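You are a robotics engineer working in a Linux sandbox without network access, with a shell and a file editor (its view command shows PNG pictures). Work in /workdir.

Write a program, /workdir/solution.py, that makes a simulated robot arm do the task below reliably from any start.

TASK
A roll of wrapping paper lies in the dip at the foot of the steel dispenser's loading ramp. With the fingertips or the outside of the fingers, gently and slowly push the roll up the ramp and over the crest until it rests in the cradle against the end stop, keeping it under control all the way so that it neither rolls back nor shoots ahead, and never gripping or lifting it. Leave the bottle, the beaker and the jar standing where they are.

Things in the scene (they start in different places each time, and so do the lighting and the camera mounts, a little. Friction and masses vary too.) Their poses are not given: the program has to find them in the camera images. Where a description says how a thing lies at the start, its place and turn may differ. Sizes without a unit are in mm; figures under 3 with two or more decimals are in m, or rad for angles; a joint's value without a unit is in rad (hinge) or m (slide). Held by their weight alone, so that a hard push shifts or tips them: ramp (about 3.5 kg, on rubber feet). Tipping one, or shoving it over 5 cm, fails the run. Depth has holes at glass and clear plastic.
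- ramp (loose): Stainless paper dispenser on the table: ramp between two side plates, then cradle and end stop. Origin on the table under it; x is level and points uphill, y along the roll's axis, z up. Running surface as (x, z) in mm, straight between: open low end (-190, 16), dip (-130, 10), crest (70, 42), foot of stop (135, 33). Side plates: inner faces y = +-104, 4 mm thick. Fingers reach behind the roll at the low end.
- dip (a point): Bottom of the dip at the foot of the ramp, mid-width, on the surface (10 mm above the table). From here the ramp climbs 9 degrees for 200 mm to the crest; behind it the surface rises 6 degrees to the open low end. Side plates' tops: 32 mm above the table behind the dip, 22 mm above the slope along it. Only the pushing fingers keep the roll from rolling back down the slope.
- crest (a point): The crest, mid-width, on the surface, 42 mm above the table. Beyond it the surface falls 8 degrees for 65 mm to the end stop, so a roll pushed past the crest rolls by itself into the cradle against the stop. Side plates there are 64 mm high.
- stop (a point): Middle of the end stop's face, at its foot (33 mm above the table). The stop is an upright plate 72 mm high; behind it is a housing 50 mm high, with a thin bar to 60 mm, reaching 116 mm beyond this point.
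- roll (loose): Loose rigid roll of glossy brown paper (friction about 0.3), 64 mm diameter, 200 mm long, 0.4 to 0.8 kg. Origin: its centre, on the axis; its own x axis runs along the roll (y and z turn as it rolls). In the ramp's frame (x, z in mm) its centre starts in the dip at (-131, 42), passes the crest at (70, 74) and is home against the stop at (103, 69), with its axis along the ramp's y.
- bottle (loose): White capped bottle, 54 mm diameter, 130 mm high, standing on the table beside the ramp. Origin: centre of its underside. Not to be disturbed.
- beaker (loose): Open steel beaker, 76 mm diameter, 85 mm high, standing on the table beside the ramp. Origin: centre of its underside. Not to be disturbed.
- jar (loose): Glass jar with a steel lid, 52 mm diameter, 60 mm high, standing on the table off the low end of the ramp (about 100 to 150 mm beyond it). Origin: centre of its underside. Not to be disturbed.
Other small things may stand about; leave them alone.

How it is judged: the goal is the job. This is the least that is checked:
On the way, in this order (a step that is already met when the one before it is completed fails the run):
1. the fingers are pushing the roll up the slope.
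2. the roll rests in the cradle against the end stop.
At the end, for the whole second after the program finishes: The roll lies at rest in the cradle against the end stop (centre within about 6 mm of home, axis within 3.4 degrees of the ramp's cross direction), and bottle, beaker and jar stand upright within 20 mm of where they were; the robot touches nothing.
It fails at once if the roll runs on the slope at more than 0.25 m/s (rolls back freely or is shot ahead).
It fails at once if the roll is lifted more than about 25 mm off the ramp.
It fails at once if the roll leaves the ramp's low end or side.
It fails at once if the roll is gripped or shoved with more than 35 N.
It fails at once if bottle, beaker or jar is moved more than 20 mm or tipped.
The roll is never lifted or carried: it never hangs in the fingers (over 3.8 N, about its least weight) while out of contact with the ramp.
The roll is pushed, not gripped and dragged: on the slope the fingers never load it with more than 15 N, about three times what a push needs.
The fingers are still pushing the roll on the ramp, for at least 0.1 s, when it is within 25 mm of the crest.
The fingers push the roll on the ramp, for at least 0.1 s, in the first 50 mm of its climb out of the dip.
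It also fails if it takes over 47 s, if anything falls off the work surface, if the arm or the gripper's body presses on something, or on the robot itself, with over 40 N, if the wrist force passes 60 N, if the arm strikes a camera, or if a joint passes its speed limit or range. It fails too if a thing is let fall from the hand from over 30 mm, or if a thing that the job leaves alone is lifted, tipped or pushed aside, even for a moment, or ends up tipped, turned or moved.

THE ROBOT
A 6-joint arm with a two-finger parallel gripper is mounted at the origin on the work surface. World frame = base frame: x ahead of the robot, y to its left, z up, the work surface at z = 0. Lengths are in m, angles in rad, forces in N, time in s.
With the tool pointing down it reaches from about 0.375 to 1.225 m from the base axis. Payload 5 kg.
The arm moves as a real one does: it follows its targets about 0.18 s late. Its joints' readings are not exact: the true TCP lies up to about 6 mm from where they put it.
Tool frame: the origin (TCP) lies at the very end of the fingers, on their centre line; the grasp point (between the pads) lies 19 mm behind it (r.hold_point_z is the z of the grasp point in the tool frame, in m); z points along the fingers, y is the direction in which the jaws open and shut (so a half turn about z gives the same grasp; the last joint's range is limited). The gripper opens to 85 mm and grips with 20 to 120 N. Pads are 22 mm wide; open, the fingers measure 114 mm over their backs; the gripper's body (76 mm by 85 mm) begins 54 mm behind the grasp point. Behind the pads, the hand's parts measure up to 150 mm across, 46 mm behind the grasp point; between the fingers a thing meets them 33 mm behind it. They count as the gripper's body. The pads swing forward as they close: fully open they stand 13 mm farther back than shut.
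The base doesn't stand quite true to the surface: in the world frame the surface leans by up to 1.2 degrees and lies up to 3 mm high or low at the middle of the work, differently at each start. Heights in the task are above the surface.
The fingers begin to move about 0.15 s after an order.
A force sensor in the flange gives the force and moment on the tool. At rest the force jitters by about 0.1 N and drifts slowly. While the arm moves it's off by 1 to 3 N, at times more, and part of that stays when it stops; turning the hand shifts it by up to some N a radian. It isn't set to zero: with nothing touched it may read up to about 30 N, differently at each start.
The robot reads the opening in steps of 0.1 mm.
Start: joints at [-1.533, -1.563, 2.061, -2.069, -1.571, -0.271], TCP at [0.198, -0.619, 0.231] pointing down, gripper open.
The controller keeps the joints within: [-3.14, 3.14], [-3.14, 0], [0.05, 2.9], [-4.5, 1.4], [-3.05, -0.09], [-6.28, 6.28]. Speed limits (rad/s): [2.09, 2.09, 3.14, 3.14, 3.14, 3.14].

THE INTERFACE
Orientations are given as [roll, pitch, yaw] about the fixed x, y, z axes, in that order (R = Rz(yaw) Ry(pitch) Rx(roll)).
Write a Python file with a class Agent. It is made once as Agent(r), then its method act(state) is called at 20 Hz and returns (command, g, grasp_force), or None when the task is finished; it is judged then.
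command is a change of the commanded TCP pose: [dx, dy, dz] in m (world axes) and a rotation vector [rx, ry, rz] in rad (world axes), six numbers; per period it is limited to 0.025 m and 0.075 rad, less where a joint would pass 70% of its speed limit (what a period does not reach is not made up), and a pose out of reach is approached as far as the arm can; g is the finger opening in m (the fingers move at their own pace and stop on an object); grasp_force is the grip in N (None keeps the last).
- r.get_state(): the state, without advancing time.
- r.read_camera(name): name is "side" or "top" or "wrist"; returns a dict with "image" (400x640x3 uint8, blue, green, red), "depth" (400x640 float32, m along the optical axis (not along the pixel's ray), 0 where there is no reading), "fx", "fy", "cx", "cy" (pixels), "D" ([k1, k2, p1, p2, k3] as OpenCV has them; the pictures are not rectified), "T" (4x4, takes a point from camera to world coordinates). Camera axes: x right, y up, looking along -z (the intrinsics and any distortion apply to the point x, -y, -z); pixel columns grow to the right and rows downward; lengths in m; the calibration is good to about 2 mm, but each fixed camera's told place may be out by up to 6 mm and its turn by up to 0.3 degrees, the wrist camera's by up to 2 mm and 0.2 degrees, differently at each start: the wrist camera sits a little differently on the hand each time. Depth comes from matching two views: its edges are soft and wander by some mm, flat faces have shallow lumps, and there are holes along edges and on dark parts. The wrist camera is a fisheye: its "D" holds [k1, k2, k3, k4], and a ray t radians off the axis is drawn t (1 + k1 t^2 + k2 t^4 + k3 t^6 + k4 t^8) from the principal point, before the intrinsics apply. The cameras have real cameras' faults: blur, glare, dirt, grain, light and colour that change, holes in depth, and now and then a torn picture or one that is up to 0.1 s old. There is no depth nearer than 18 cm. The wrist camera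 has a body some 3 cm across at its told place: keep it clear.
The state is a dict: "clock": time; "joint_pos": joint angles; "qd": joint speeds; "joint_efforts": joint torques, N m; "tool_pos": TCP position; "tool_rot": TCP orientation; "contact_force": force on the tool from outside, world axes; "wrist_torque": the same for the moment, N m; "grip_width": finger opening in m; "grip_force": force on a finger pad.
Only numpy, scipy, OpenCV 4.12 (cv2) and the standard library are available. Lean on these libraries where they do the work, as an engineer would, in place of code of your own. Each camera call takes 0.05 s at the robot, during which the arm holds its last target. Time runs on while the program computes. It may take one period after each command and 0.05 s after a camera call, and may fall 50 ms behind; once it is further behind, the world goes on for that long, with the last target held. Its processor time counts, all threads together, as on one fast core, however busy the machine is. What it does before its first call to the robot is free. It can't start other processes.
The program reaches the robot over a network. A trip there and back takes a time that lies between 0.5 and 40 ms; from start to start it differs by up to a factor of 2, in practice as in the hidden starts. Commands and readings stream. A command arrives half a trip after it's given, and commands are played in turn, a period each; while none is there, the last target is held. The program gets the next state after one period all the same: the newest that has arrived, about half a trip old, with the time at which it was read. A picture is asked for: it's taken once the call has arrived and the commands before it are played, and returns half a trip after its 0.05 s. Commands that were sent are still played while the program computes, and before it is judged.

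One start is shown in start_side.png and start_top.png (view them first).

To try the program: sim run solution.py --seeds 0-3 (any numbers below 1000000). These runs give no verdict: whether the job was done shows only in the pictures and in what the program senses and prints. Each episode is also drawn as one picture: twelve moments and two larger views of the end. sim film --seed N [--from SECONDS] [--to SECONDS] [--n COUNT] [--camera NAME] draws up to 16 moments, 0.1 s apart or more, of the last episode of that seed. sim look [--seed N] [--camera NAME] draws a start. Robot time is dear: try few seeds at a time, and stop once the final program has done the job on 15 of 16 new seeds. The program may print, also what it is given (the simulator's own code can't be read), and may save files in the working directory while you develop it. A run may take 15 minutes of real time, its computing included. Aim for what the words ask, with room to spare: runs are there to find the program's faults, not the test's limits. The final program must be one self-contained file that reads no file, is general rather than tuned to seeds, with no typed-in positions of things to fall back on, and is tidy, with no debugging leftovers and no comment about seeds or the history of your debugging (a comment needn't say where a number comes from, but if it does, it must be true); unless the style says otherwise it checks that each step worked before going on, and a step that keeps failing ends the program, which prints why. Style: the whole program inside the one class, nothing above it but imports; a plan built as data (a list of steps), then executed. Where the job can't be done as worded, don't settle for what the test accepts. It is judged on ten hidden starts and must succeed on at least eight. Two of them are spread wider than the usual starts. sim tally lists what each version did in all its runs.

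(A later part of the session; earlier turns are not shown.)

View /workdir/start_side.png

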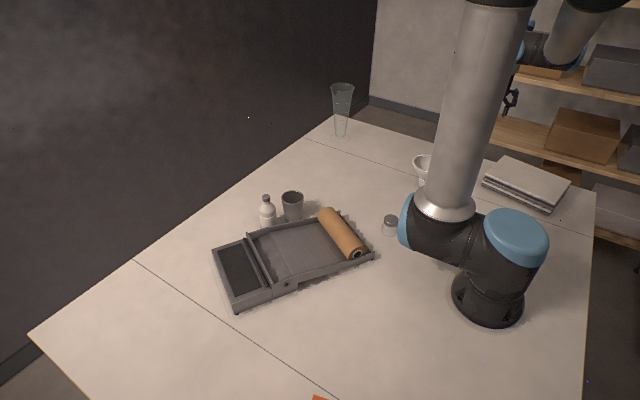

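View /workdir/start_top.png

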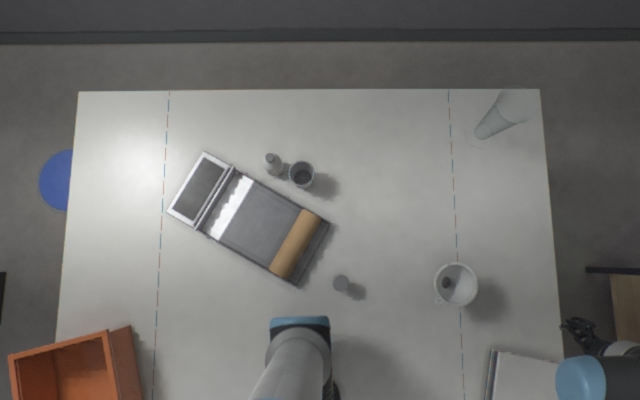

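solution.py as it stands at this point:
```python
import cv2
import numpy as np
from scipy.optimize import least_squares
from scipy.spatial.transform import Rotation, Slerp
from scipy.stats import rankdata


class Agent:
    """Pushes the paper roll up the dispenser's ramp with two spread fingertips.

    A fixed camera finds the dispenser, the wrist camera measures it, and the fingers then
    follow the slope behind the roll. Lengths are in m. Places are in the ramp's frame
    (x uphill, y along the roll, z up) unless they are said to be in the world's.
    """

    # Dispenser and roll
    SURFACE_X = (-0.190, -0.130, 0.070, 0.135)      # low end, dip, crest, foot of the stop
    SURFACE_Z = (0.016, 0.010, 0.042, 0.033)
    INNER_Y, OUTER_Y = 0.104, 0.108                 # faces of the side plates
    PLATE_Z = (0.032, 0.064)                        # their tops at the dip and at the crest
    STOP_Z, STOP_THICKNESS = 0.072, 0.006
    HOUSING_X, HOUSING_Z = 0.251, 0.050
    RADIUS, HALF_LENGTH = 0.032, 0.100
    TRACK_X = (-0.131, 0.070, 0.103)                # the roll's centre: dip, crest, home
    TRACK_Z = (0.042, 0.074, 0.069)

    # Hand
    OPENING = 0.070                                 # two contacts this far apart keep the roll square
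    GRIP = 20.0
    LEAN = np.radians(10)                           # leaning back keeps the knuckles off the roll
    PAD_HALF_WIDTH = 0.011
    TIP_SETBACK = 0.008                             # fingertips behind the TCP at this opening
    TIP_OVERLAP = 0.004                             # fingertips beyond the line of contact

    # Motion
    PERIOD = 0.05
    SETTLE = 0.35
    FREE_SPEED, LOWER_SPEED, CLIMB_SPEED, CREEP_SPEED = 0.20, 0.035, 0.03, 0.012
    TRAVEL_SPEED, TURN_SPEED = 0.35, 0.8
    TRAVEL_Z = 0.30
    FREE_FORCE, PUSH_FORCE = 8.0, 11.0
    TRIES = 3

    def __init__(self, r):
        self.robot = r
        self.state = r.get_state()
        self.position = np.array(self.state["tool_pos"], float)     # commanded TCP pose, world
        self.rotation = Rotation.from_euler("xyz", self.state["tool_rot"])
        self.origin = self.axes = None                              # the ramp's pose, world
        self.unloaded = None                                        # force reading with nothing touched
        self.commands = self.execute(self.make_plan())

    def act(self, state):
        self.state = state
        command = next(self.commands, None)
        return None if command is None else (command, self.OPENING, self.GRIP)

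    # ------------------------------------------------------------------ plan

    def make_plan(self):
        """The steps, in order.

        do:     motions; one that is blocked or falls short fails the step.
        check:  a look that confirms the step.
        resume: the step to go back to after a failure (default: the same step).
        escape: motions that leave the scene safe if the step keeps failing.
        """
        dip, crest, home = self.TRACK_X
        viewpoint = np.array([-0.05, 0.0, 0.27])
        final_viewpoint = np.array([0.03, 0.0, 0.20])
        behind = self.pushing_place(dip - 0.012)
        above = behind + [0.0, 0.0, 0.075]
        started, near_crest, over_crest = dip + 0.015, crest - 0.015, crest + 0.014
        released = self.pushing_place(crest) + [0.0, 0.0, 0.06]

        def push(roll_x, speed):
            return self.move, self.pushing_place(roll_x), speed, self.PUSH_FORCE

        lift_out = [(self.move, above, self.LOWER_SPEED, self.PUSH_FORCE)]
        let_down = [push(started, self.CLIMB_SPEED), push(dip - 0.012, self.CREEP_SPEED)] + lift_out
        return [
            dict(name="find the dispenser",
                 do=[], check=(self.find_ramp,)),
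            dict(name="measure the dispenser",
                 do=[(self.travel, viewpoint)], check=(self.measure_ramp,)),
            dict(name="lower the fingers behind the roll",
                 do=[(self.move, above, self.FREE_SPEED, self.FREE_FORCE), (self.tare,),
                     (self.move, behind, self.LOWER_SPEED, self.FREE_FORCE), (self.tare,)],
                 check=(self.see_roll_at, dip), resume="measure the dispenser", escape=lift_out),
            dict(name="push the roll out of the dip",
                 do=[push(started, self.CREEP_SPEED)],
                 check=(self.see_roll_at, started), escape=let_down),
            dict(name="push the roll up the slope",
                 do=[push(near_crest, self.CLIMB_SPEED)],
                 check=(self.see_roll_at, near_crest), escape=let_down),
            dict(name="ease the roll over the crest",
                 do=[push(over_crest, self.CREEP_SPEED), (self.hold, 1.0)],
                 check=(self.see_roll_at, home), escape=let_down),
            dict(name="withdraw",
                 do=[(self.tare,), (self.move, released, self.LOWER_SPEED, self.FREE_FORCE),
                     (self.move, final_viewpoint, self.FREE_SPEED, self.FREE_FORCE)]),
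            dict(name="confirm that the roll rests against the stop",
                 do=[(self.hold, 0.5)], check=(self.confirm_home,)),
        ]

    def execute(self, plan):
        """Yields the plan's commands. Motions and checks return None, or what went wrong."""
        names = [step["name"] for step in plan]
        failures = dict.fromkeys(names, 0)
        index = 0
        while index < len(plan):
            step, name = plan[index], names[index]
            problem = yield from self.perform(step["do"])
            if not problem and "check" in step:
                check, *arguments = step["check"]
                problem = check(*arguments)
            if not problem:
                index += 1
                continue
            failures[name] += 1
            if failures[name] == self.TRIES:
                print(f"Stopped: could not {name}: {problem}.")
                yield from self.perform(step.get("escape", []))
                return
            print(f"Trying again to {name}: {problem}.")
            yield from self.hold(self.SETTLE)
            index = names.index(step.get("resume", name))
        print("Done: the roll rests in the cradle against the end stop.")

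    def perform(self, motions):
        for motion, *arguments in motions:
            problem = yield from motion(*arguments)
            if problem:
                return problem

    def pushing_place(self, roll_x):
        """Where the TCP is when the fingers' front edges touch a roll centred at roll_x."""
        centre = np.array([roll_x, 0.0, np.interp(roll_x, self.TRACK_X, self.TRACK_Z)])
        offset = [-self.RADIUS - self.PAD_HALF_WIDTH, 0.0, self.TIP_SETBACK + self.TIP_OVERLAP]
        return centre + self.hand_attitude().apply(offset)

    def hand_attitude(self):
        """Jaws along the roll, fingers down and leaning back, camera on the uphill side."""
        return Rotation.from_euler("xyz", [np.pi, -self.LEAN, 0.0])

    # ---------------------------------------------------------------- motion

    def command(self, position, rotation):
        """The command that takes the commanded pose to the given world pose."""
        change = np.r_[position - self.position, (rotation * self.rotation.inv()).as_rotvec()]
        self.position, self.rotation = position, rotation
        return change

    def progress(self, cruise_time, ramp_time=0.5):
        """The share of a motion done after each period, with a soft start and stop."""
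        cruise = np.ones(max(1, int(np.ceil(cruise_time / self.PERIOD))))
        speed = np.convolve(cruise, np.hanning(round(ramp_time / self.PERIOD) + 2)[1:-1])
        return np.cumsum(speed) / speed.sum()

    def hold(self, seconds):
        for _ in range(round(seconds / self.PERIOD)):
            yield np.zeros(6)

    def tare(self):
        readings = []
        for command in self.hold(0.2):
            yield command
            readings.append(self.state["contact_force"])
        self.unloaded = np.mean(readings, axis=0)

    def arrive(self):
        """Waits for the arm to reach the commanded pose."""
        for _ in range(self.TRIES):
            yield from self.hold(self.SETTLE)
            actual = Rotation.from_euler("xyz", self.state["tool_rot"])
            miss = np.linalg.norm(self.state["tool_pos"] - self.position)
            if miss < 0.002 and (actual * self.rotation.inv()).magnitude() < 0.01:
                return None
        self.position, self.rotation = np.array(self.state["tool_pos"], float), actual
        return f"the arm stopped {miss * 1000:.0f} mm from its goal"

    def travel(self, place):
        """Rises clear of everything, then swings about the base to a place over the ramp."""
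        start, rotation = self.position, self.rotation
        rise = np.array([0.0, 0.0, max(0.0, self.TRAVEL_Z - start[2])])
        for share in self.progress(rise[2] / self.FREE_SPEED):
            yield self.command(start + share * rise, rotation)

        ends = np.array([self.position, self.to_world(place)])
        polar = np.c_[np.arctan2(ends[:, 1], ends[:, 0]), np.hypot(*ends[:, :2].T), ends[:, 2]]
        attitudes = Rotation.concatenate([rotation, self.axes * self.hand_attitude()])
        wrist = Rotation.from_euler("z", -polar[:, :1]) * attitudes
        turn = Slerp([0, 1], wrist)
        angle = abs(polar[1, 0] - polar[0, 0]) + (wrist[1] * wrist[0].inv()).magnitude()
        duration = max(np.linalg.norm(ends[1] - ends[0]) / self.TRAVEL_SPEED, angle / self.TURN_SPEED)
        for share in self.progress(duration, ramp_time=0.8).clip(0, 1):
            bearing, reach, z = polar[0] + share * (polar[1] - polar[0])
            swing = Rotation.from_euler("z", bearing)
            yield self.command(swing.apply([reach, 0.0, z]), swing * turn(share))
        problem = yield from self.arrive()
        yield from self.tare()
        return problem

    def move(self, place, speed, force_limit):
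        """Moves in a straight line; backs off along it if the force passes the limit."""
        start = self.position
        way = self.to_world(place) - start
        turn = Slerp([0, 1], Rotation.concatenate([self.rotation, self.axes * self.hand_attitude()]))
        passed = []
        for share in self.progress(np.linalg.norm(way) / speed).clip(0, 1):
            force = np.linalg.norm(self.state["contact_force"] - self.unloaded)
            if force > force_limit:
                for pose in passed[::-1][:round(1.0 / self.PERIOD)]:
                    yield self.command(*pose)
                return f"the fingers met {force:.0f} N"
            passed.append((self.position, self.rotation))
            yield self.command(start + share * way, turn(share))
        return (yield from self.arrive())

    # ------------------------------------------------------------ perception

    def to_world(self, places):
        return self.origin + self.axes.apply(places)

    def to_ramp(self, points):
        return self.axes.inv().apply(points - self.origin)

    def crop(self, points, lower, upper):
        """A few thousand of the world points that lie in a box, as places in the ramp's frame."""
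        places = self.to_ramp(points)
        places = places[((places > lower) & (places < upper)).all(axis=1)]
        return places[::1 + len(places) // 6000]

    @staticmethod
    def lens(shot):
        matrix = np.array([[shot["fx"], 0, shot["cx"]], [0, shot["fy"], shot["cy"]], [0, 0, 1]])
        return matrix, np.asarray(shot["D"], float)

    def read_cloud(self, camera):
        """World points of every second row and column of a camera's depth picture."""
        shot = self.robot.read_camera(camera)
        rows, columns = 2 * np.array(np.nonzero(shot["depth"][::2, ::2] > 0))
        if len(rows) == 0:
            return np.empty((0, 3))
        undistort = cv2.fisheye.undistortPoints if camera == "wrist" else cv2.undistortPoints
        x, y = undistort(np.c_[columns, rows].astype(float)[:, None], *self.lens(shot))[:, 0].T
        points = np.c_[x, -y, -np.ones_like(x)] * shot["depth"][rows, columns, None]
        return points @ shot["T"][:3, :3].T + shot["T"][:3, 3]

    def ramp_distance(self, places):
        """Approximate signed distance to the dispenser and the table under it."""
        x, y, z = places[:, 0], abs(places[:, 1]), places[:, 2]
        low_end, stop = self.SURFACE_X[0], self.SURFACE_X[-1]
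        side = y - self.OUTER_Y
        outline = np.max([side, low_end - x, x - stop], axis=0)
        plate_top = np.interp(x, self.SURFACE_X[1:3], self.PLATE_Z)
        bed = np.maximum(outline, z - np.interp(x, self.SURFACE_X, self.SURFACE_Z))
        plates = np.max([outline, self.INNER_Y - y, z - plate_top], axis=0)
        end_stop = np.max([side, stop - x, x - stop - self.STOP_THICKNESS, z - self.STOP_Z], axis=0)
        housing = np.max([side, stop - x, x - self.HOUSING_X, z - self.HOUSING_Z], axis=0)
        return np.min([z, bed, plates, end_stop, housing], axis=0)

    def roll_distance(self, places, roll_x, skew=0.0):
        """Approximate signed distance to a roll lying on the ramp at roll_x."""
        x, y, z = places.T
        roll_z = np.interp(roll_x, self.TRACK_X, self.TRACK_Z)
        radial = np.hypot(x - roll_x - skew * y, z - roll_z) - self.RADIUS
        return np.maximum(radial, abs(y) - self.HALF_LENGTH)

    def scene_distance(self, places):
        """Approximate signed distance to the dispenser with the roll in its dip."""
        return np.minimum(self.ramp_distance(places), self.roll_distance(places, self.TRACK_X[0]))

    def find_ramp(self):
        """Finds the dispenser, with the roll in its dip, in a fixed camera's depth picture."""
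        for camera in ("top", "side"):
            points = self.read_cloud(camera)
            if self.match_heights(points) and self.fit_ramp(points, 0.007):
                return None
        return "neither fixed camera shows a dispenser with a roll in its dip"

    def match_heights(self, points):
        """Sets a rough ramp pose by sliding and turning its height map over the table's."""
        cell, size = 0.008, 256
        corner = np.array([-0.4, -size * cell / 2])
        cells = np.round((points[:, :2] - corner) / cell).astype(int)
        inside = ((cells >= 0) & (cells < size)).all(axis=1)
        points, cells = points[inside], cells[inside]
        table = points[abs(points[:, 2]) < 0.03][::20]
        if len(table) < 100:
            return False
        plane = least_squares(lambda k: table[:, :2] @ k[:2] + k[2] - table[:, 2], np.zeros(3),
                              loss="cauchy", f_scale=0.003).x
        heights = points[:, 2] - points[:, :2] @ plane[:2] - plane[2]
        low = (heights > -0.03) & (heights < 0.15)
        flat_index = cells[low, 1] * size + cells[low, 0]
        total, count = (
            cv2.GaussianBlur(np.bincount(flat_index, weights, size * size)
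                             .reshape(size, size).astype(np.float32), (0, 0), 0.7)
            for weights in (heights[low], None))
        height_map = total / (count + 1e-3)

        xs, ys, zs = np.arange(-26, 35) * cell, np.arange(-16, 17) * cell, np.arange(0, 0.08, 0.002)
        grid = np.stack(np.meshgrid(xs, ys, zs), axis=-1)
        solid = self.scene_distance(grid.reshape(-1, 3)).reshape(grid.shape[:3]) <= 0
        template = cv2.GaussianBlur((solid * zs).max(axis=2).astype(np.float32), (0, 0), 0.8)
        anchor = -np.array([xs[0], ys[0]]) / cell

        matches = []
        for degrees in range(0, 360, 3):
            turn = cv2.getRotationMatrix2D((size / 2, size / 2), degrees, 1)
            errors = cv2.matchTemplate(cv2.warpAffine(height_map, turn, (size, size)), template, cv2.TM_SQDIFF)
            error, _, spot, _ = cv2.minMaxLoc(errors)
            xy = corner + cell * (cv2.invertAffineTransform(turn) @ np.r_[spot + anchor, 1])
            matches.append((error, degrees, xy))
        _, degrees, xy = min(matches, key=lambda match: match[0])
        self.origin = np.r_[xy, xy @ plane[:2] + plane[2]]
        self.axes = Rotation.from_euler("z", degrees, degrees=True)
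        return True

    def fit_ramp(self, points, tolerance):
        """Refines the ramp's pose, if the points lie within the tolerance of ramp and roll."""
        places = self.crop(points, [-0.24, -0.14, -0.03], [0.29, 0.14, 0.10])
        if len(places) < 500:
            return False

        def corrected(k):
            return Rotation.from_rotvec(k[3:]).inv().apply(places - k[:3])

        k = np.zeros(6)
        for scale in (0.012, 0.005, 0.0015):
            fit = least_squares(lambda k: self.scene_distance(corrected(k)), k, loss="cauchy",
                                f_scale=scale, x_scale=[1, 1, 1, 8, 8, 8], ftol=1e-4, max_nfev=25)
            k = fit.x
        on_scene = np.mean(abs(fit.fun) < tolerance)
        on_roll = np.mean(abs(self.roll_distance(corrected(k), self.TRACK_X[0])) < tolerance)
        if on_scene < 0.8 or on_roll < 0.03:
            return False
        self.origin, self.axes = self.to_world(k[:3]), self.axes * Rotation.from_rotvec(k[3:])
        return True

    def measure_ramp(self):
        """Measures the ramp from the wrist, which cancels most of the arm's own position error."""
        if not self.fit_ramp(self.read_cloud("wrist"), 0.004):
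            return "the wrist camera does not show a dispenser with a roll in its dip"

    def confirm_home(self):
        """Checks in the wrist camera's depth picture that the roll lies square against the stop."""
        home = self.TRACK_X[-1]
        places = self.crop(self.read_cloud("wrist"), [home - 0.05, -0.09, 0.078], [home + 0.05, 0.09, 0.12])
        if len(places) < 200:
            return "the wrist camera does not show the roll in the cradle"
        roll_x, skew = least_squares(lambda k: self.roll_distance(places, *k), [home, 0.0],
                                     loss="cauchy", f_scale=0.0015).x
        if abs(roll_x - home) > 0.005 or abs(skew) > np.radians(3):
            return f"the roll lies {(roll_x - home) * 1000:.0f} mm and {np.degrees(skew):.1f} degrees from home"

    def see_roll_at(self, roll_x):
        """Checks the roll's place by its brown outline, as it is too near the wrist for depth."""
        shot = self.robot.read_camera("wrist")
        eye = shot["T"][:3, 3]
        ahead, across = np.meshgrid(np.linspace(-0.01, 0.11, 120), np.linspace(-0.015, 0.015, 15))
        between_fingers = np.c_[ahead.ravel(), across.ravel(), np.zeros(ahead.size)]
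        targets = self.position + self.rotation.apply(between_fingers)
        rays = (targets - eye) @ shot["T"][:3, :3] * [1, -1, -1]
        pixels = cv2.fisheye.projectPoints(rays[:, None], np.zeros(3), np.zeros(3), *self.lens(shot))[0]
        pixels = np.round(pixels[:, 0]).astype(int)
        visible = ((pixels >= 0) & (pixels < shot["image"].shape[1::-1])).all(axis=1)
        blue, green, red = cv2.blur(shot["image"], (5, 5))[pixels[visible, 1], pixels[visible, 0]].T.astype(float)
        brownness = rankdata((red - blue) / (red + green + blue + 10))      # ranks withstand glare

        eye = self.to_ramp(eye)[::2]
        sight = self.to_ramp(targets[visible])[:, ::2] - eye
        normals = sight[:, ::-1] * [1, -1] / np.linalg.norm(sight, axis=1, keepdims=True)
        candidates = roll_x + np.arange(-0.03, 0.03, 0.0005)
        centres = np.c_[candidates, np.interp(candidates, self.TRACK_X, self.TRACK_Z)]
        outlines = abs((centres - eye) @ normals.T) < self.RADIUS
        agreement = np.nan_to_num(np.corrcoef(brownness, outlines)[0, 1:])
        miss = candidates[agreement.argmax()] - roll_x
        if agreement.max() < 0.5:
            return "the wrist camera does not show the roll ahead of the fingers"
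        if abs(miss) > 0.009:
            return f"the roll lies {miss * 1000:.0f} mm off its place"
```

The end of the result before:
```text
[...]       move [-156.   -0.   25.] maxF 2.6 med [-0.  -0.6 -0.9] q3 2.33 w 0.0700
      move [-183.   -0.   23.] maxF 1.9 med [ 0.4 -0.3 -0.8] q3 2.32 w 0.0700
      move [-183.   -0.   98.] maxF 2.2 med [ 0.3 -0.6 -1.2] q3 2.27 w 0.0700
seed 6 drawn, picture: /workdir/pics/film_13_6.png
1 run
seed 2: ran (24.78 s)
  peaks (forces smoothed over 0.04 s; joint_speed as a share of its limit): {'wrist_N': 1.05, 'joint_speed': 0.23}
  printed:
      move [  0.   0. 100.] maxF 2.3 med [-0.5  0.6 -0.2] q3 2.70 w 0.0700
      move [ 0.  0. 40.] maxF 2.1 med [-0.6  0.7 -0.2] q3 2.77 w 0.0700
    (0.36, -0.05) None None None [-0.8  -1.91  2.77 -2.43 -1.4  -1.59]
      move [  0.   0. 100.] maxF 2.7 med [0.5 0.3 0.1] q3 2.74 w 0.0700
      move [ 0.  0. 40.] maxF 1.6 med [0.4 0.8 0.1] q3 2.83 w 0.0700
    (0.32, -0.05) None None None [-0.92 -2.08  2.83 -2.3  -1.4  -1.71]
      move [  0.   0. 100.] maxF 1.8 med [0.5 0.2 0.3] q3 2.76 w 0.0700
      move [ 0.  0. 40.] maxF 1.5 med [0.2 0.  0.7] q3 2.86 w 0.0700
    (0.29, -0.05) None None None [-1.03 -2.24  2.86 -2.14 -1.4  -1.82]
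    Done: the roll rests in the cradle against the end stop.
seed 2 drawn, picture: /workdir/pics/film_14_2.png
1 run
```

```bash
cd /workdir; python3 - <<'E'
s=open('solution.py').read()
old=s[s.index('            dict(name="lower the fingers'):s.index('            dict(name="push the roll out')]
s=s.replace(old,'''            dict(name="line up above the gap behind the roll",
                 do=[(self.move, above, self.FREE_SPEED, self.FREE_FORCE), (self.tare,)],
                 check=(self.see_roll_at, dip), resume="measure the dispenser"),
            dict(name="lower the fingers behind the roll",
                 do=[(self.move, behind, self.LOWER_SPEED, self.FREE_FORCE), (self.tare,)],
                 check=(self.see_roll_at, dip), resume="measure the dispenser", escape=lift_out),
''')
s=s.replace('''dict(name="find the dispenser",
                 do=[], check''','''dict(name="find the dispenser",
                 do=[], check''')
s=s.replace("candidates = roll_x + np.arange(-0.03, 0.03, 0.0005)","candidates = roll_x + np.arange(-0.03, 0.03, 0.0005)")
open('solution.py','w').write(s)
E
python3 mkdev.py; (cat dev.py; sed -n '/^Dev=Agent/,$p' fa.py) > fa2.py; sim run fa2.py --seeds 7
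```

```text
seed 7: ran (37.53 s, 0.12 s of it while the program computed)
  peaks (forces smoothed over 0.04 s; joint_speed as a share of its limit): {'wrist_N': 2.45, 'joint_speed': 0.17}
  printed:
      fit [ 0.8 -1.6  0.5] [-0.41 -1.24  0.58] inl 0.98 onroll 0.11 [ 0.475 -0.019  0.001] [ 0.  0. 72.]
      fit [-2.9 -0.2  1.2] [0.26 0.64 0.31] inl 0.99 onroll 0.09 [ 0.477 -0.019  0.002] [-0.4 -1.2 72.6]
      move [-183.   -0.   98.] maxF 2.6 med [0.6 0.1 0.5] q3 2.49 w 0.0700
      see -131 miss -30.0 corr 0.86 t 7.6
    Trying again to line up above the gap behind the roll: the roll lies -30 mm off its place.
      fit [ 0.1 -0.4  0.2] [-0.   -0.06  0.1 ] inl 0.97 onroll 0.06 [ 0.476 -0.021  0.003] [-0.2 -0.6 72.9]
      move [-183.   -0.   98.] maxF 3.0 med [1.  0.6 0.2] q3 2.48 w 0.0700
      see -131 miss 0.0 corr 0.85 t 13.9
      move [-183.   -0.   23.] maxF 1.3 med [-0.1 -0.   0.1] q3 2.54 w 0.0700
      see -131 miss 2.5 corr 0.83 t 17.1
      move [-156.   -0.   25.] maxF 2.8 med [-1.5  0.2  0.2] q3 2.55 w 0.0700
      see -116 miss 0.5 corr 0.82 t 20.3
      move [15. -0. 52.] maxF 3.3 med [-2.2  0.1  0.5] q3 2.54 w 0.0700
      see 55 miss 0.5 corr 0.82 t 27.0
      move [44. -0. 53.] maxF 2.7 med [-0.9  0.2  0.2] q3 2.53 w 0.0700
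      see 103 miss 1.0 corr 0.84 t 31.3
      move [ 30.  -0. 115.] maxF 1.8 med [ 0.4 -0.3 -0.5] q3 2.48 w 0.0700
      move [ 30.   0. 200.] maxF 2.0 med [ 0.3 -0.4 -0.4] q3 2.38 w 0.0700
      home 103.4 0.09
    Done: the roll rests in the cradle against the end stop.
seed 7 drawn, picture: /workdir/pics/film_15_7.png
1 run
```

```bash
cd /workdir; sim run solution.py --seeds 100-107
```

```text
seed 100: ran (30.79 s, 0.11 s of it while the program computed)
  peaks (forces smoothed over 0.04 s; joint_speed as a share of its limit): {'wrist_N': 3.36, 'joint_speed': 0.2}
  printed:
    Done: the roll rests in the cradle against the end stop.
seed 101: ran (31.62 s, 0.12 s of it while the program computed)
  peaks (forces smoothed over 0.04 s; joint_speed as a share of its limit): {'wrist_N': 2.3, 'joint_speed': 0.16}
  printed:
    Done: the roll rests in the cradle against the end stop.
seed 102: ran (31.28 s, 0.11 s of it while the program computed)
  peaks (forces smoothed over 0.04 s; joint_speed as a share of its limit): {'wrist_N': 2.22, 'joint_speed': 0.16}
  printed:
    Done: the roll rests in the cradle against the end stop.
seed 103: ran (31.97 s, 0.12 s of it while the program computed)
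  peaks (forces smoothed over 0.04 s; joint_speed as a share of its limit): {'wrist_N': 2.15, 'joint_speed': 0.19}
  printed:
    Done: the roll rests in the cradle against the end stop.
seed 104: ran (30.97 s, 0.12 s of it while the program computed)
  peaks (forces smoothed over 0.04 s; joint_speed as a share of its limit): {'wrist_N': 2.45, 'joint_speed': 0.21}
  printed:
    Done: the roll rests in the cradle against the end stop.
seed 105: ran (31.6 s, 0.12 s of it while the program computed)
  peaks (forces smoothed over 0.04 s; joint_speed as a share of its limit): {'wrist_N': 3.21, 'joint_speed': 0.16}
  printed:
    Done: the roll rests in the cradle against the end stop.
seed 106: ran (31.41 s, 0.15 s of it while the program computed)
  peaks (forces smoothed over 0.04 s; joint_speed as a share of its limit): {'wrist_N': 2.27, 'joint_speed': 0.2}
  printed:
    Done: the roll rests in the cradle against the end stop.
seed 107: ran (31.81 s, 0.14 s of it while the program computed)
  peaks (forces smoothed over 0.04 s; joint_speed as a share of its limit): {'wrist_N': 3.45, 'joint_speed': 0.16}
  printed:
    Done: the roll rests in the cradle against the end stop.
seed 100 drawn, picture: /workdir/pics/film_23_100.png
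seed 101 drawn, picture: /workdir/pics/film_23_101.png
seed 102 drawn, picture: /workdir/pics/film_23_102.png
seed 103 drawn, picture: /workdir/pics/film_23_103.png
seed 104 drawn, picture: /workdir/pics/film_23_104.png
seed 105 drawn, picture: /workdir/pics/film_23_105.png
seed 106 drawn, picture: /workdir/pics/film_23_106.png
seed 107 drawn, picture: /workdir/pics/film_23_107.png
8 run
```

```bash
cd /workdir; cat > ends.py <<'E'
import cv2,glob,sys,numpy as np
T=[]
for s in range(int(sys.argv[1]),int(sys.argv[2])+1):
    im=cv2.imread(sorted(glob.glob(f'pics/film_*_{s}.png'))[-1])
    a=cv2.resize(im[:225,:300],(400,300)); b=cv2.resize(im[450:675,900:],(400,300)); c=cv2.resize(im[675:,:600],(400,300))
    t=np.hstack([a[60:260,20:300],b[60:260,20:300],cv2.resize(c,(267,200))]); cv2.putText(t,str(s),(3,18),0,.6,(0,255,255),2); T.append(t)
cv2.imwrite('m.png',cv2.resize(np.vstack([np.hstack(T[i:i+2]) for i in range(0,len(T),2)]),None,fx=1.15,fy=1.15))
E
python3 ends.py 100 107
```

View /workdir/m.png

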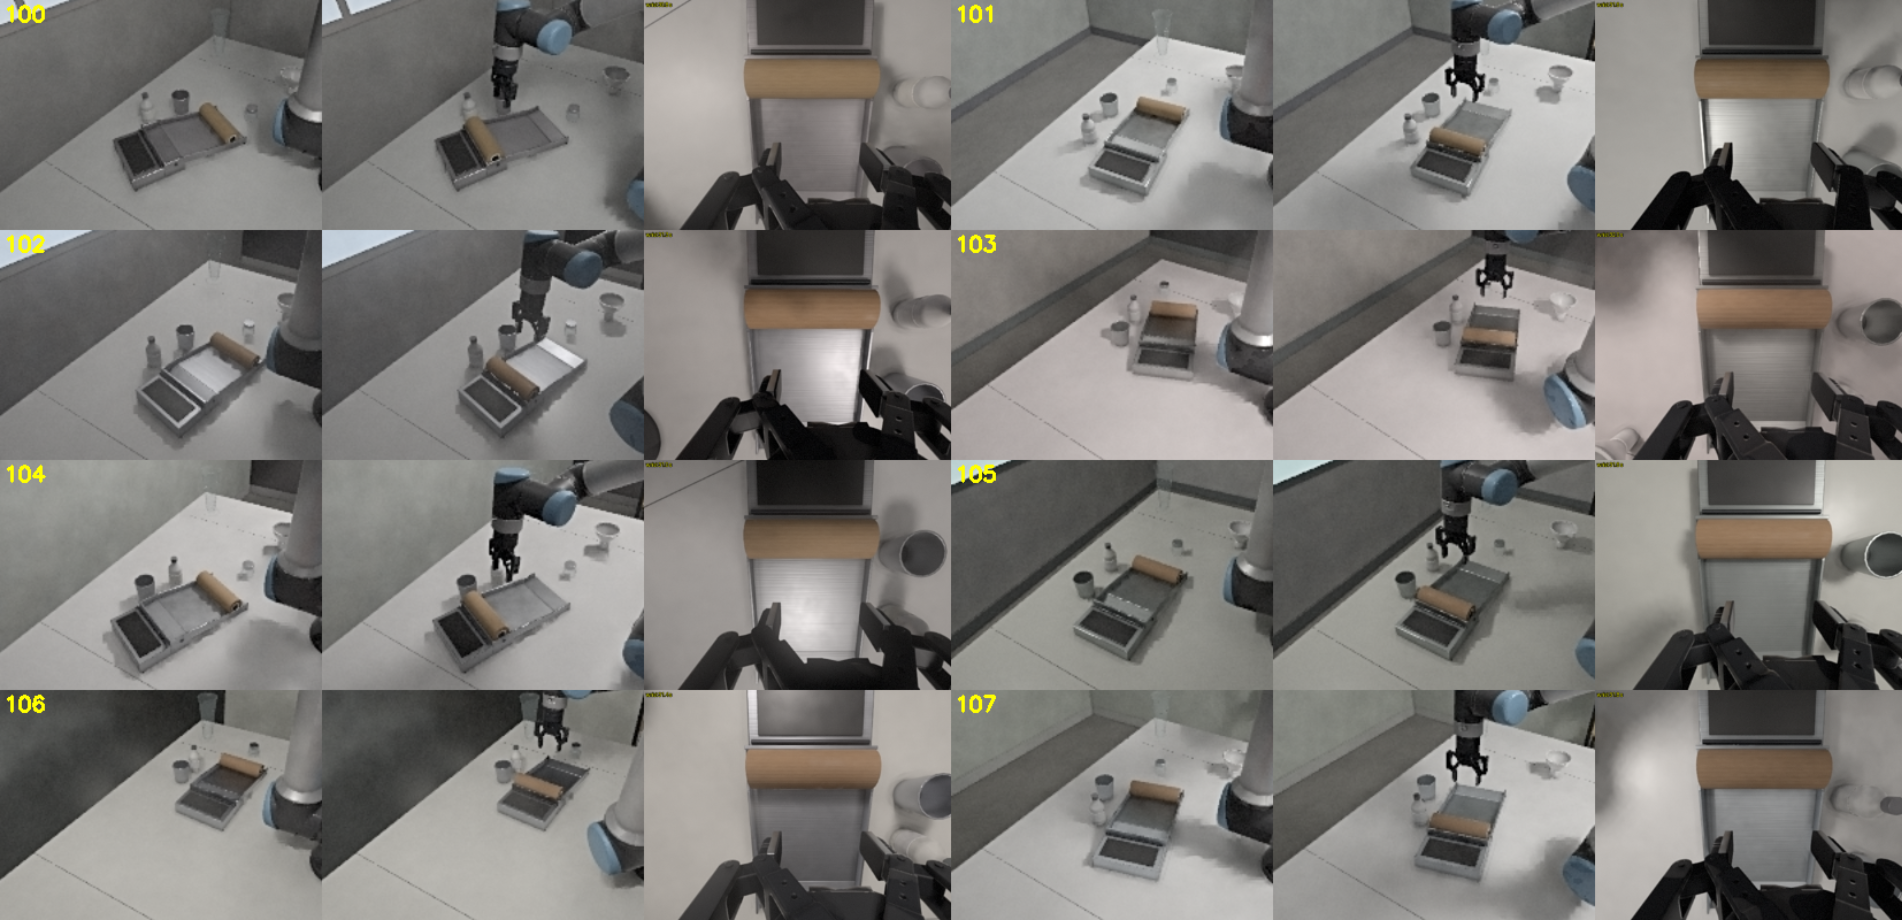

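```bash
cd /workdir; sim run solution.py --seeds 108-115 | grep -v drawn; python3 ends.py 108 115; sim tally
```

View /workdir/m.png

```bash
cd /workdir; cat solution.py
```

```text
seed 108: ran (31.46 s, 0.16 s of it while the program computed)
  peaks (forces smoothed over 0.04 s; joint_speed as a share of its limit): {'wrist_N': 2.51, 'joint_speed': 0.18}
  printed:
    Done: the roll rests in the cradle against the end stop.
seed 109: ran (31.23 s, 0.14 s of it while the program computed)
  peaks (forces smoothed over 0.04 s; joint_speed as a share of its limit): {'wrist_N': 2.21, 'joint_speed': 0.2}
  printed:
    Done: the roll rests in the cradle against the end stop.
seed 110: ran (31.57 s, 0.13 s of it while the program computed)
  peaks (forces smoothed over 0.04 s; joint_speed as a share of its limit): {'wrist_N': 3.27, 'joint_speed': 0.16}
  printed:
    Done: the roll rests in the cradle against the end stop.
seed 111: ran (31.68 s, 0.14 s of it while the program computed)
  peaks (forces smoothed over 0.04 s; joint_speed as a share of its limit): {'wrist_N': 3.14, 'joint_speed': 0.16}
  printed:
    Done: the roll rests in the cradle against the end stop.
seed 112: ran (30.87 s, 0.11 s of it while the program computed)
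  peaks (forces smoothed over 0.04 s; joint_speed as a share of its limit): {'wrist_N': 2.25, 'joint_speed': 0.18}
  printed:
    Done: the roll rests in the cradle against the end stop.
seed 113: ran (31.67 s, 0.08 s of it while the program computed)
  peaks (forces smoothed over 0.04 s; joint_speed as a share of its limit): {'wrist_N': 2.55, 'joint_speed': 0.18}
  printed:
    Done: the roll rests in the cradle against the end stop.
seed 114: ran (31.72 s, 0.11 s of it while the program computed)
  peaks (forces smoothed over 0.04 s; joint_speed as a share of its limit): {'wrist_N': 3.22, 'joint_speed': 0.19}
  printed:
    Done: the roll rests in the cradle against the end stop.
seed 115: ran (32.01 s, 0.13 s of it while the program computed)
  peaks (forces smoothed over 0.04 s; joint_speed as a share of its limit): {'wrist_N': 2.8, 'joint_speed': 0.16}
  printed:
    Done: the roll rests in the cradle against the end stop.
8 run
version 1, cap.py: 2 runs, on seeds 1-2; peak wrist force 0 N, highest fall 0 mm, largest shift of a thing to be left alone 0 mm
version 2, cap.py: 3 runs, on seeds 3-5; peak wrist force 1 N, highest fall 0 mm, largest shift of a thing to be left alone 0 mm
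version 3, dev.py: 2 runs, on seeds 0-1; peak wrist force 2 N, highest fall 0 mm, largest shift of a thing to be left alone 0 mm
version 4, dev.py: 4 runs, on seeds 2-5; peak wrist force 4 N, highest fall 0 mm, largest shift of a thing to be left alone 0 mm
version 5, fa.py: 1 runs, on seeds 6; peak wrist force 38 N, highest fall 0 mm, largest shift of a thing to be left alone 0 mm
version 6, fb.py: 1 runs, on seeds 6; peak wrist force 2 N, highest fall 0 mm, largest shift of a thing to be left alone 0 mm
version 7, fc.py: 1 runs, on seeds 2; peak wrist force 1 N, highest fall 0 mm, largest shift of a thing to be left alone 0 mm
version 8, fa2.py: 1 runs, on seeds 7; peak wrist force 2 N, highest fall 0 mm, largest shift of a thing to be left alone 0 mm
version 9, solution.py as it stands: 16 runs, on seeds 100-115; peak wrist force 4 N, highest fall 0 mm, largest shift of a thing to be left alone 0 mm
```

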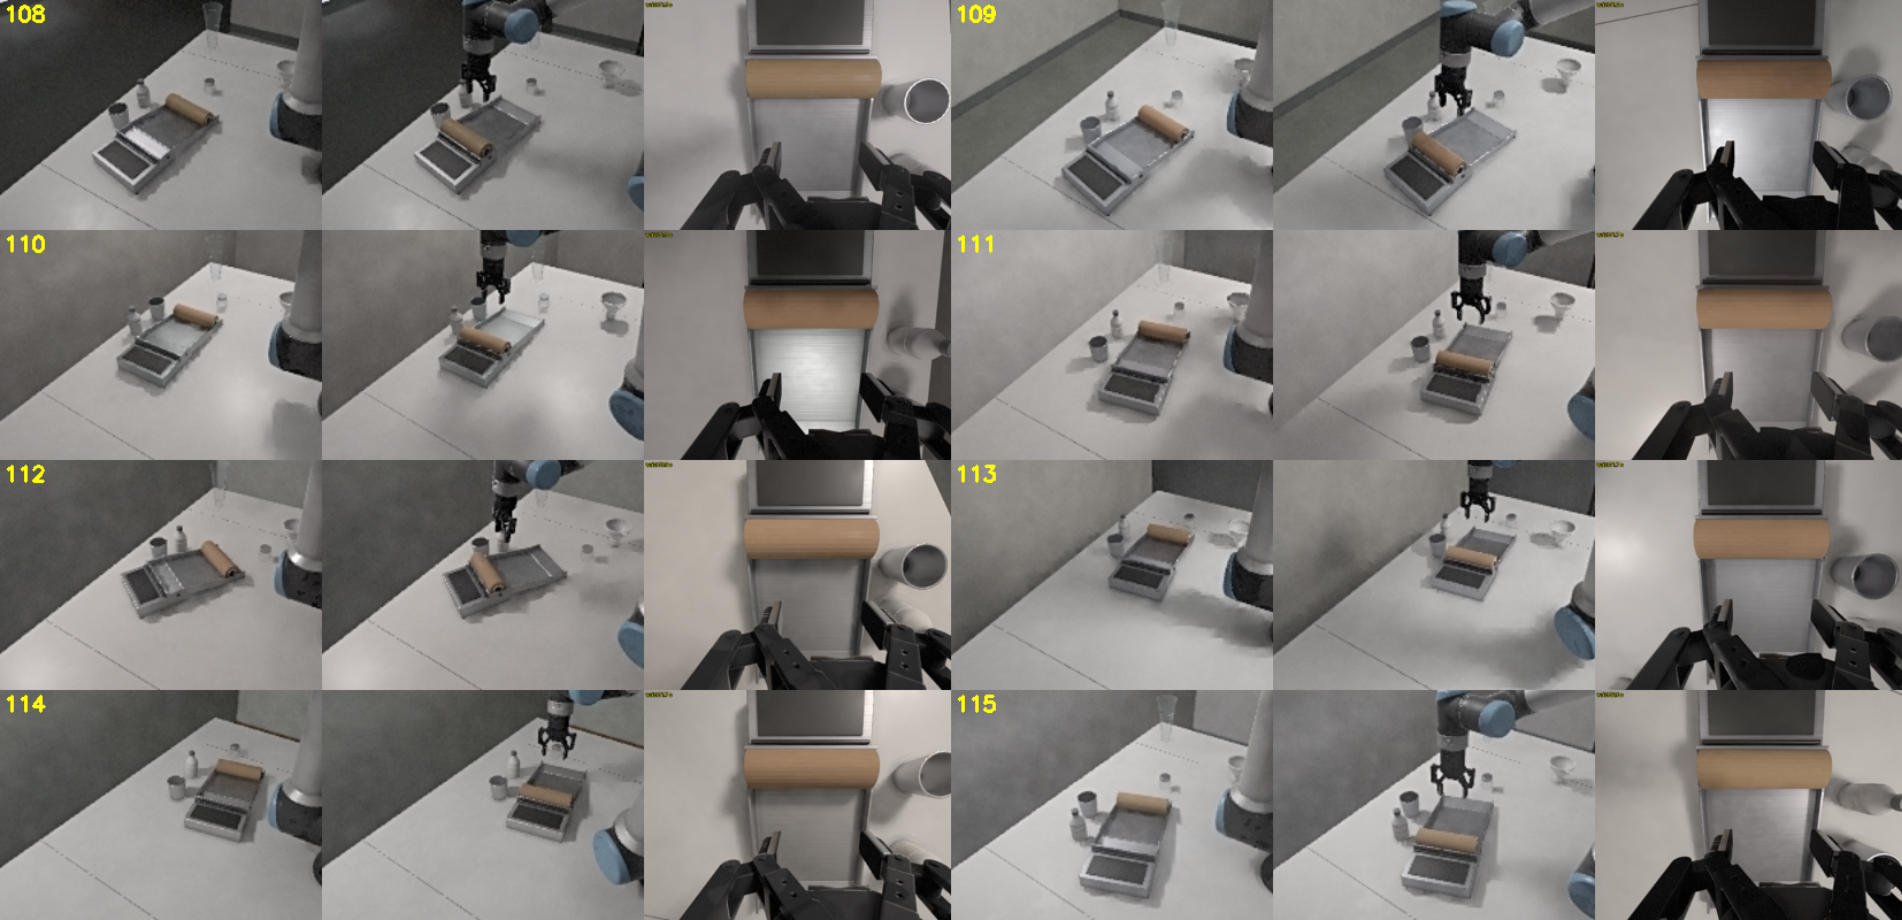

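```text
import cv2
import numpy as np
from scipy.optimize import least_squares
from scipy.spatial.transform import Rotation, Slerp
from scipy.stats import rankdata


class Agent:
    """Pushes the paper roll up the dispenser's ramp with two spread fingertips.

    A fixed camera finds the dispenser, the wrist camera measures it, and the fingers then
    follow the slope behind the roll. Lengths are in m. Places are in the ramp's frame
    (x uphill, y along the roll, z up) unless they are said to be in the world's.
    """

    # Dispenser and roll
    SURFACE_X = (-0.190, -0.130, 0.070, 0.135)      # low end, dip, crest, foot of the stop
    SURFACE_Z = (0.016, 0.010, 0.042, 0.033)
    INNER_Y, OUTER_Y = 0.104, 0.108                 # faces of the side plates
    PLATE_Z = (0.032, 0.064)                        # their tops at the dip and at the crest
    STOP_Z, STOP_THICKNESS = 0.072, 0.006
    HOUSING_X, HOUSING_Z = 0.251, 0.050
    RADIUS, HALF_LENGTH = 0.032, 0.100
    TRACK_X = (-0.131, 0.070, 0.103)                # the roll's centre: dip, crest, home
    TRACK_Z = (0.042, 0.074, 0.069)

    # Hand
    OPENING = 0.070                                 # two contacts this far apart keep the roll square
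    GRIP = 20.0
    LEAN = np.radians(10)                           # leaning back keeps the knuckles off the roll
    PAD_HALF_WIDTH = 0.011
    TIP_SETBACK = 0.008                             # fingertips behind the TCP at this opening
    TIP_OVERLAP = 0.004                             # fingertips beyond the line of contact

    # Motion
    PERIOD = 0.05
    SETTLE = 0.35
    FREE_SPEED, LOWER_SPEED, CLIMB_SPEED, CREEP_SPEED = 0.20, 0.035, 0.03, 0.012
    TRAVEL_SPEED, TURN_SPEED = 0.35, 0.8
    TRAVEL_Z = 0.30
    FREE_FORCE, PUSH_FORCE = 8.0, 11.0
    TRIES = 3

    def __init__(self, r):
        self.robot = r
        self.state = r.get_state()
        self.position = np.array(self.state["tool_pos"], float)     # commanded TCP pose, world
        self.rotation = Rotation.from_euler("xyz", self.state["tool_rot"])
        self.origin = self.axes = None                              # the ramp's pose, world
        self.unloaded = None                                        # force reading with nothing touched
        self.commands = self.execute(self.make_plan())

    def act(self, state):
        self.state = state
        command = next(self.commands, None)
        return None if command is None else (command, self.OPENING, self.GRIP)

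    # ------------------------------------------------------------------ plan

    def make_plan(self):
        """The steps, in order.

        do:     motions; one that is blocked or falls short fails the step.
        check:  a look that confirms the step.
        resume: the step to go back to after a failure (default: the same step).
        escape: motions that leave the scene safe if the step keeps failing.
        """
        dip, crest, home = self.TRACK_X
        viewpoint = np.array([-0.05, 0.0, 0.27])
        final_viewpoint = np.array([0.03, 0.0, 0.20])
        behind = self.pushing_place(dip - 0.012)
        above = behind + [0.0, 0.0, 0.075]
        started, near_crest, over_crest = dip + 0.015, crest - 0.015, crest + 0.014
        released = self.pushing_place(crest) + [0.0, 0.0, 0.06]

        def push(roll_x, speed):
            return self.move, self.pushing_place(roll_x), speed, self.PUSH_FORCE

        lift_out = [(self.move, above, self.LOWER_SPEED, self.PUSH_FORCE)]
        let_down = [push(started, self.CLIMB_SPEED), push(dip - 0.012, self.CREEP_SPEED)] + lift_out
        return [
            dict(name="find the dispenser",
                 do=[], check=(self.find_ramp,)),
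            dict(name="measure the dispenser",
                 do=[(self.travel, viewpoint)], check=(self.measure_ramp,)),
            dict(name="line up above the gap behind the roll",
                 do=[(self.move, above, self.FREE_SPEED, self.FREE_FORCE), (self.tare,)],
                 check=(self.see_roll_at, dip), resume="measure the dispenser"),
            dict(name="lower the fingers behind the roll",
                 do=[(self.move, behind, self.LOWER_SPEED, self.FREE_FORCE), (self.tare,)],
                 check=(self.see_roll_at, dip), resume="measure the dispenser", escape=lift_out),
            dict(name="push the roll out of the dip",
                 do=[push(started, self.CREEP_SPEED)],
                 check=(self.see_roll_at, started), escape=let_down),
            dict(name="push the roll up the slope",
                 do=[push(near_crest, self.CLIMB_SPEED)],
                 check=(self.see_roll_at, near_crest), escape=let_down),
            dict(name="ease the roll over the crest",
                 do=[push(over_crest, self.CREEP_SPEED), (self.hold, 1.0)],
                 check=(self.see_roll_at, home), escape=let_down),
            dict(name="withdraw",
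                 do=[(self.tare,), (self.move, released, self.LOWER_SPEED, self.FREE_FORCE),
                     (self.move, final_viewpoint, self.FREE_SPEED, self.FREE_FORCE)]),
            dict(name="confirm that the roll rests against the stop",
                 do=[(self.hold, 0.5)], check=(self.confirm_home,)),
        ]

    def execute(self, plan):
        """Yields the plan's commands. Motions and checks return None, or what went wrong."""
        names = [step["name"] for step in plan]
        failures = dict.fromkeys(names, 0)
        index = 0
        while index < len(plan):
            step, name = plan[index], names[index]
            problem = yield from self.perform(step["do"])
            if not problem and "check" in step:
                check, *arguments = step["check"]
                problem = check(*arguments)
            if not problem:
                index += 1
                continue
            failures[name] += 1
            if failures[name] == self.TRIES:
                print(f"Stopped: could not {name}: {problem}.")
                yield from self.perform(step.get("escape", []))
                return
            print(f"Trying again to {name}: {problem}.")
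            yield from self.hold(self.SETTLE)
            index = names.index(step.get("resume", name))
        print("Done: the roll rests in the cradle against the end stop.")

    def perform(self, motions):
        for motion, *arguments in motions:
            problem = yield from motion(*arguments)
            if problem:
                return problem

    def pushing_place(self, roll_x):
        """Where the TCP is when the fingers' front edges touch a roll centred at roll_x."""
        centre = np.array([roll_x, 0.0, np.interp(roll_x, self.TRACK_X, self.TRACK_Z)])
        offset = [-self.RADIUS - self.PAD_HALF_WIDTH, 0.0, self.TIP_SETBACK + self.TIP_OVERLAP]
        return centre + self.hand_attitude().apply(offset)

    def hand_attitude(self):
        """Jaws along the roll, fingers down and leaning back, camera on the uphill side."""
        return Rotation.from_euler("xyz", [np.pi, -self.LEAN, 0.0])

    # ---------------------------------------------------------------- motion

    def command(self, position, rotation):
        """The command that takes the commanded pose to the given world pose."""
        change = np.r_[position - self.position, (rotation * self.rotation.inv()).as_rotvec()]
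        self.position, self.rotation = position, rotation
        return change

    def progress(self, cruise_time, ramp_time=0.5):
        """The share of a motion done after each period, with a soft start and stop."""
        cruise = np.ones(max(1, int(np.ceil(cruise_time / self.PERIOD))))
        speed = np.convolve(cruise, np.hanning(round(ramp_time / self.PERIOD) + 2)[1:-1])
        return np.cumsum(speed) / speed.sum()

    def hold(self, seconds):
        for _ in range(round(seconds / self.PERIOD)):
            yield np.zeros(6)

    def tare(self):
        readings = []
        for command in self.hold(0.2):
            yield command
            readings.append(self.state["contact_force"])
        self.unloaded = np.mean(readings, axis=0)

    def arrive(self):
        """Waits for the arm to reach the commanded pose."""
        for _ in range(self.TRIES):
            yield from self.hold(self.SETTLE)
            actual = Rotation.from_euler("xyz", self.state["tool_rot"])
            miss = np.linalg.norm(self.state["tool_pos"] - self.position)
            if miss < 0.002 and (actual * self.rotation.inv()).magnitude() < 0.01:
                return None
        self.position, self.rotation = np.array(self.state["tool_pos"], float), actual
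        return f"the arm stopped {miss * 1000:.0f} mm from its goal"

    def travel(self, place):
        """Rises clear of everything, then swings about the base to a place over the ramp."""
        start, rotation = self.position, self.rotation
        rise = np.array([0.0, 0.0, max(0.0, self.TRAVEL_Z - start[2])])
        for share in self.progress(rise[2] / self.FREE_SPEED):
            yield self.command(start + share * rise, rotation)

        ends = np.array([self.position, self.to_world(place)])
        polar = np.c_[np.arctan2(ends[:, 1], ends[:, 0]), np.hypot(*ends[:, :2].T), ends[:, 2]]
        attitudes = Rotation.concatenate([rotation, self.axes * self.hand_attitude()])
        wrist = Rotation.from_euler("z", -polar[:, :1]) * attitudes
        turn = Slerp([0, 1], wrist)
        angle = abs(polar[1, 0] - polar[0, 0]) + (wrist[1] * wrist[0].inv()).magnitude()
        duration = max(np.linalg.norm(ends[1] - ends[0]) / self.TRAVEL_SPEED, angle / self.TURN_SPEED)
        for share in self.progress(duration, ramp_time=0.8).clip(0, 1):
            bearing, reach, z = polar[0] + share * (polar[1] - polar[0])
            swing = Rotation.from_euler("z", bearing)
            yield self.command(swing.apply([reach, 0.0, z]), swing * turn(share))
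        problem = yield from self.arrive()
        yield from self.tare()
        return problem

    def move(self, place, speed, force_limit):
        """Moves in a straight line; backs off along it if the force passes the limit."""
        start = self.position
        way = self.to_world(place) - start
        turn = Slerp([0, 1], Rotation.concatenate([self.rotation, self.axes * self.hand_attitude()]))
        passed = []
        for share in self.progress(np.linalg.norm(way) / speed).clip(0, 1):
            force = np.linalg.norm(self.state["contact_force"] - self.unloaded)
            if force > force_limit:
                for pose in passed[::-1][:round(1.0 / self.PERIOD)]:
                    yield self.command(*pose)
                return f"the fingers met {force:.0f} N"
            passed.append((self.position, self.rotation))
            yield self.command(start + share * way, turn(share))
        return (yield from self.arrive())

    # ------------------------------------------------------------ perception

    def to_world(self, places):
        return self.origin + self.axes.apply(places)

    def to_ramp(self, points):
        return self.axes.inv().apply(points - self.origin)

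    def crop(self, points, lower, upper):
        """A few thousand of the world points that lie in a box, as places in the ramp's frame."""
        places = self.to_ramp(points)
        places = places[((places > lower) & (places < upper)).all(axis=1)]
        return places[::1 + len(places) // 6000]

    @staticmethod
    def lens(shot):
        matrix = np.array([[shot["fx"], 0, shot["cx"]], [0, shot["fy"], shot["cy"]], [0, 0, 1]])
        return matrix, np.asarray(shot["D"], float)

    def read_cloud(self, camera):
        """World points of every second row and column of a camera's depth picture."""
        shot = self.robot.read_camera(camera)
        rows, columns = 2 * np.array(np.nonzero(shot["depth"][::2, ::2] > 0))
        if len(rows) == 0:
            return np.empty((0, 3))
        undistort = cv2.fisheye.undistortPoints if camera == "wrist" else cv2.undistortPoints
        x, y = undistort(np.c_[columns, rows].astype(float)[:, None], *self.lens(shot))[:, 0].T
        points = np.c_[x, -y, -np.ones_like(x)] * shot["depth"][rows, columns, None]
        return points @ shot["T"][:3, :3].T + shot["T"][:3, 3]

    def ramp_distance(self, places):
        """Approximate signed distance to the dispenser and the table under it."""
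        x, y, z = places[:, 0], abs(places[:, 1]), places[:, 2]
        low_end, stop = self.SURFACE_X[0], self.SURFACE_X[-1]
        side = y - self.OUTER_Y
        outline = np.max([side, low_end - x, x - stop], axis=0)
        plate_top = np.interp(x, self.SURFACE_X[1:3], self.PLATE_Z)
        bed = np.maximum(outline, z - np.interp(x, self.SURFACE_X, self.SURFACE_Z))
        plates = np.max([outline, self.INNER_Y - y, z - plate_top], axis=0)
        end_stop = np.max([side, stop - x, x - stop - self.STOP_THICKNESS, z - self.STOP_Z], axis=0)
        housing = np.max([side, stop - x, x - self.HOUSING_X, z - self.HOUSING_Z], axis=0)
        return np.min([z, bed, plates, end_stop, housing], axis=0)

    def roll_distance(self, places, roll_x, skew=0.0):
        """Approximate signed distance to a roll lying on the ramp at roll_x."""
        x, y, z = places.T
        roll_z = np.interp(roll_x, self.TRACK_X, self.TRACK_Z)
        radial = np.hypot(x - roll_x - skew * y, z - roll_z) - self.RADIUS
        return np.maximum(radial, abs(y) - self.HALF_LENGTH)

    def scene_distance(self, places):
        """Approximate signed distance to the dispenser with the roll in its dip."""
        return np.minimum(self.ramp_distance(places), self.roll_distance(places, self.TRACK_X[0]))

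    def find_ramp(self):
        """Finds the dispenser, with the roll in its dip, in a fixed camera's depth picture."""
        for camera in ("top", "side"):
            points = self.read_cloud(camera)
            if self.match_heights(points) and self.fit_ramp(points, 0.007):
                return None
        return "neither fixed camera shows a dispenser with a roll in its dip"

    def match_heights(self, points):
        """Sets a rough ramp pose by sliding and turning its height map over the table's."""
        cell, size = 0.008, 256
        corner = np.array([-0.4, -size * cell / 2])
        cells = np.round((points[:, :2] - corner) / cell).astype(int)
        inside = ((cells >= 0) & (cells < size)).all(axis=1)
        points, cells = points[inside], cells[inside]
        table = points[abs(points[:, 2]) < 0.03][::20]
        if len(table) < 100:
            return False
        plane = least_squares(lambda k: table[:, :2] @ k[:2] + k[2] - table[:, 2], np.zeros(3),
                              loss="cauchy", f_scale=0.003).x
        heights = points[:, 2] - points[:, :2] @ plane[:2] - plane[2]
        low = (heights > -0.03) & (heights < 0.15)
        flat_index = cells[low, 1] * size + cells[low, 0]
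        total, count = (
            cv2.GaussianBlur(np.bincount(flat_index, weights, size * size)
                             .reshape(size, size).astype(np.float32), (0, 0), 0.7)
            for weights in (heights[low], None))
        height_map = total / (count + 1e-3)

        xs, ys, zs = np.arange(-26, 35) * cell, np.arange(-16, 17) * cell, np.arange(0, 0.08, 0.002)
        grid = np.stack(np.meshgrid(xs, ys, zs), axis=-1)
        solid = self.scene_distance(grid.reshape(-1, 3)).reshape(grid.shape[:3]) <= 0
        template = cv2.GaussianBlur((solid * zs).max(axis=2).astype(np.float32), (0, 0), 0.8)
        anchor = -np.array([xs[0], ys[0]]) / cell

        matches = []
        for degrees in range(0, 360, 3):
            turn = cv2.getRotationMatrix2D((size / 2, size / 2), degrees, 1)
            errors = cv2.matchTemplate(cv2.warpAffine(height_map, turn, (size, size)), template, cv2.TM_SQDIFF)
            error, _, spot, _ = cv2.minMaxLoc(errors)
            xy = corner + cell * (cv2.invertAffineTransform(turn) @ np.r_[spot + anchor, 1])
            matches.append((error, degrees, xy))
        _, degrees, xy = min(matches, key=lambda match: match[0])
        self.origin = np.r_[xy, xy @ plane[:2] + plane[2]]
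        self.axes = Rotation.from_euler("z", degrees, degrees=True)
        return True

    def fit_ramp(self, points, tolerance):
        """Refines the ramp's pose, if the points lie within the tolerance of ramp and roll."""
        places = self.crop(points, [-0.24, -0.14, -0.03], [0.29, 0.14, 0.10])
        if len(places) < 500:
            return False

        def corrected(k):
            return Rotation.from_rotvec(k[3:]).inv().apply(places - k[:3])

        k = np.zeros(6)
        for scale in (0.012, 0.005, 0.0015):
            fit = least_squares(lambda k: self.scene_distance(corrected(k)), k, loss="cauchy",
                                f_scale=scale, x_scale=[1, 1, 1, 8, 8, 8], ftol=1e-4, max_nfev=25)
            k = fit.x
        on_scene = np.mean(abs(fit.fun) < tolerance)
        on_roll = np.mean(abs(self.roll_distance(corrected(k), self.TRACK_X[0])) < tolerance)
        if on_scene < 0.8 or on_roll < 0.03:
            return False
        self.origin, self.axes = self.to_world(k[:3]), self.axes * Rotation.from_rotvec(k[3:])
        return True

    def measure_ramp(self):
        """Measures the ramp from the wrist, which cancels most of the arm's own position error."""
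        if not self.fit_ramp(self.read_cloud("wrist"), 0.004):
            return "the wrist camera does not show a dispenser with a roll in its dip"

    def confirm_home(self):
        """Checks in the wrist camera's depth picture that the roll lies square against the stop."""
        home = self.TRACK_X[-1]
        places = self.crop(self.read_cloud("wrist"), [home - 0.05, -0.09, 0.078], [home + 0.05, 0.09, 0.12])
        if len(places) < 200:
            return "the wrist camera does not show the roll in the cradle"
        roll_x, skew = least_squares(lambda k: self.roll_distance(places, *k), [home, 0.0],
                                     loss="cauchy", f_scale=0.0015).x
        if abs(roll_x - home) > 0.005 or abs(skew) > np.radians(3):
            return f"the roll lies {(roll_x - home) * 1000:.0f} mm and {np.degrees(skew):.1f} degrees from home"

    def see_roll_at(self, roll_x):
        """Checks the roll's place by its brown outline, as it is too near the wrist for depth."""
        shot = self.robot.read_camera("wrist")
        eye = shot["T"][:3, 3]
        ahead, across = np.meshgrid(np.linspace(-0.01, 0.11, 120), np.linspace(-0.015, 0.015, 15))
        between_fingers = np.c_[ahead.ravel(), across.ravel(), np.zeros(ahead.size)]
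        targets = self.position + self.rotation.apply(between_fingers)
        rays = (targets - eye) @ shot["T"][:3, :3] * [1, -1, -1]
        pixels = cv2.fisheye.projectPoints(rays[:, None], np.zeros(3), np.zeros(3), *self.lens(shot))[0]
        pixels = np.round(pixels[:, 0]).astype(int)
        visible = ((pixels >= 0) & (pixels < shot["image"].shape[1::-1])).all(axis=1)
        blue, green, red = cv2.blur(shot["image"], (5, 5))[pixels[visible, 1], pixels[visible, 0]].T.astype(float)
        brownness = rankdata((red - blue) / (red + green + blue + 10))      # ranks withstand glare

        eye = self.to_ramp(eye)[::2]
        sight = self.to_ramp(targets[visible])[:, ::2] - eye
        normals = sight[:, ::-1] * [1, -1] / np.linalg.norm(sight, axis=1, keepdims=True)
        candidates = roll_x + np.arange(-0.03, 0.03, 0.0005)
        centres = np.c_[candidates, np.interp(candidates, self.TRACK_X, self.TRACK_Z)]
        outlines = abs((centres - eye) @ normals.T) < self.RADIUS
        agreement = np.nan_to_num(np.corrcoef(brownness, outlines)[0, 1:])
        miss = candidates[agreement.argmax()] - roll_x
        if agreement.max() < 0.5:
            return "the wrist camera does not show the roll ahead of the fingers"
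        if abs(miss) > 0.009:
            return f"the roll lies {miss * 1000:.0f} mm off its place"
```

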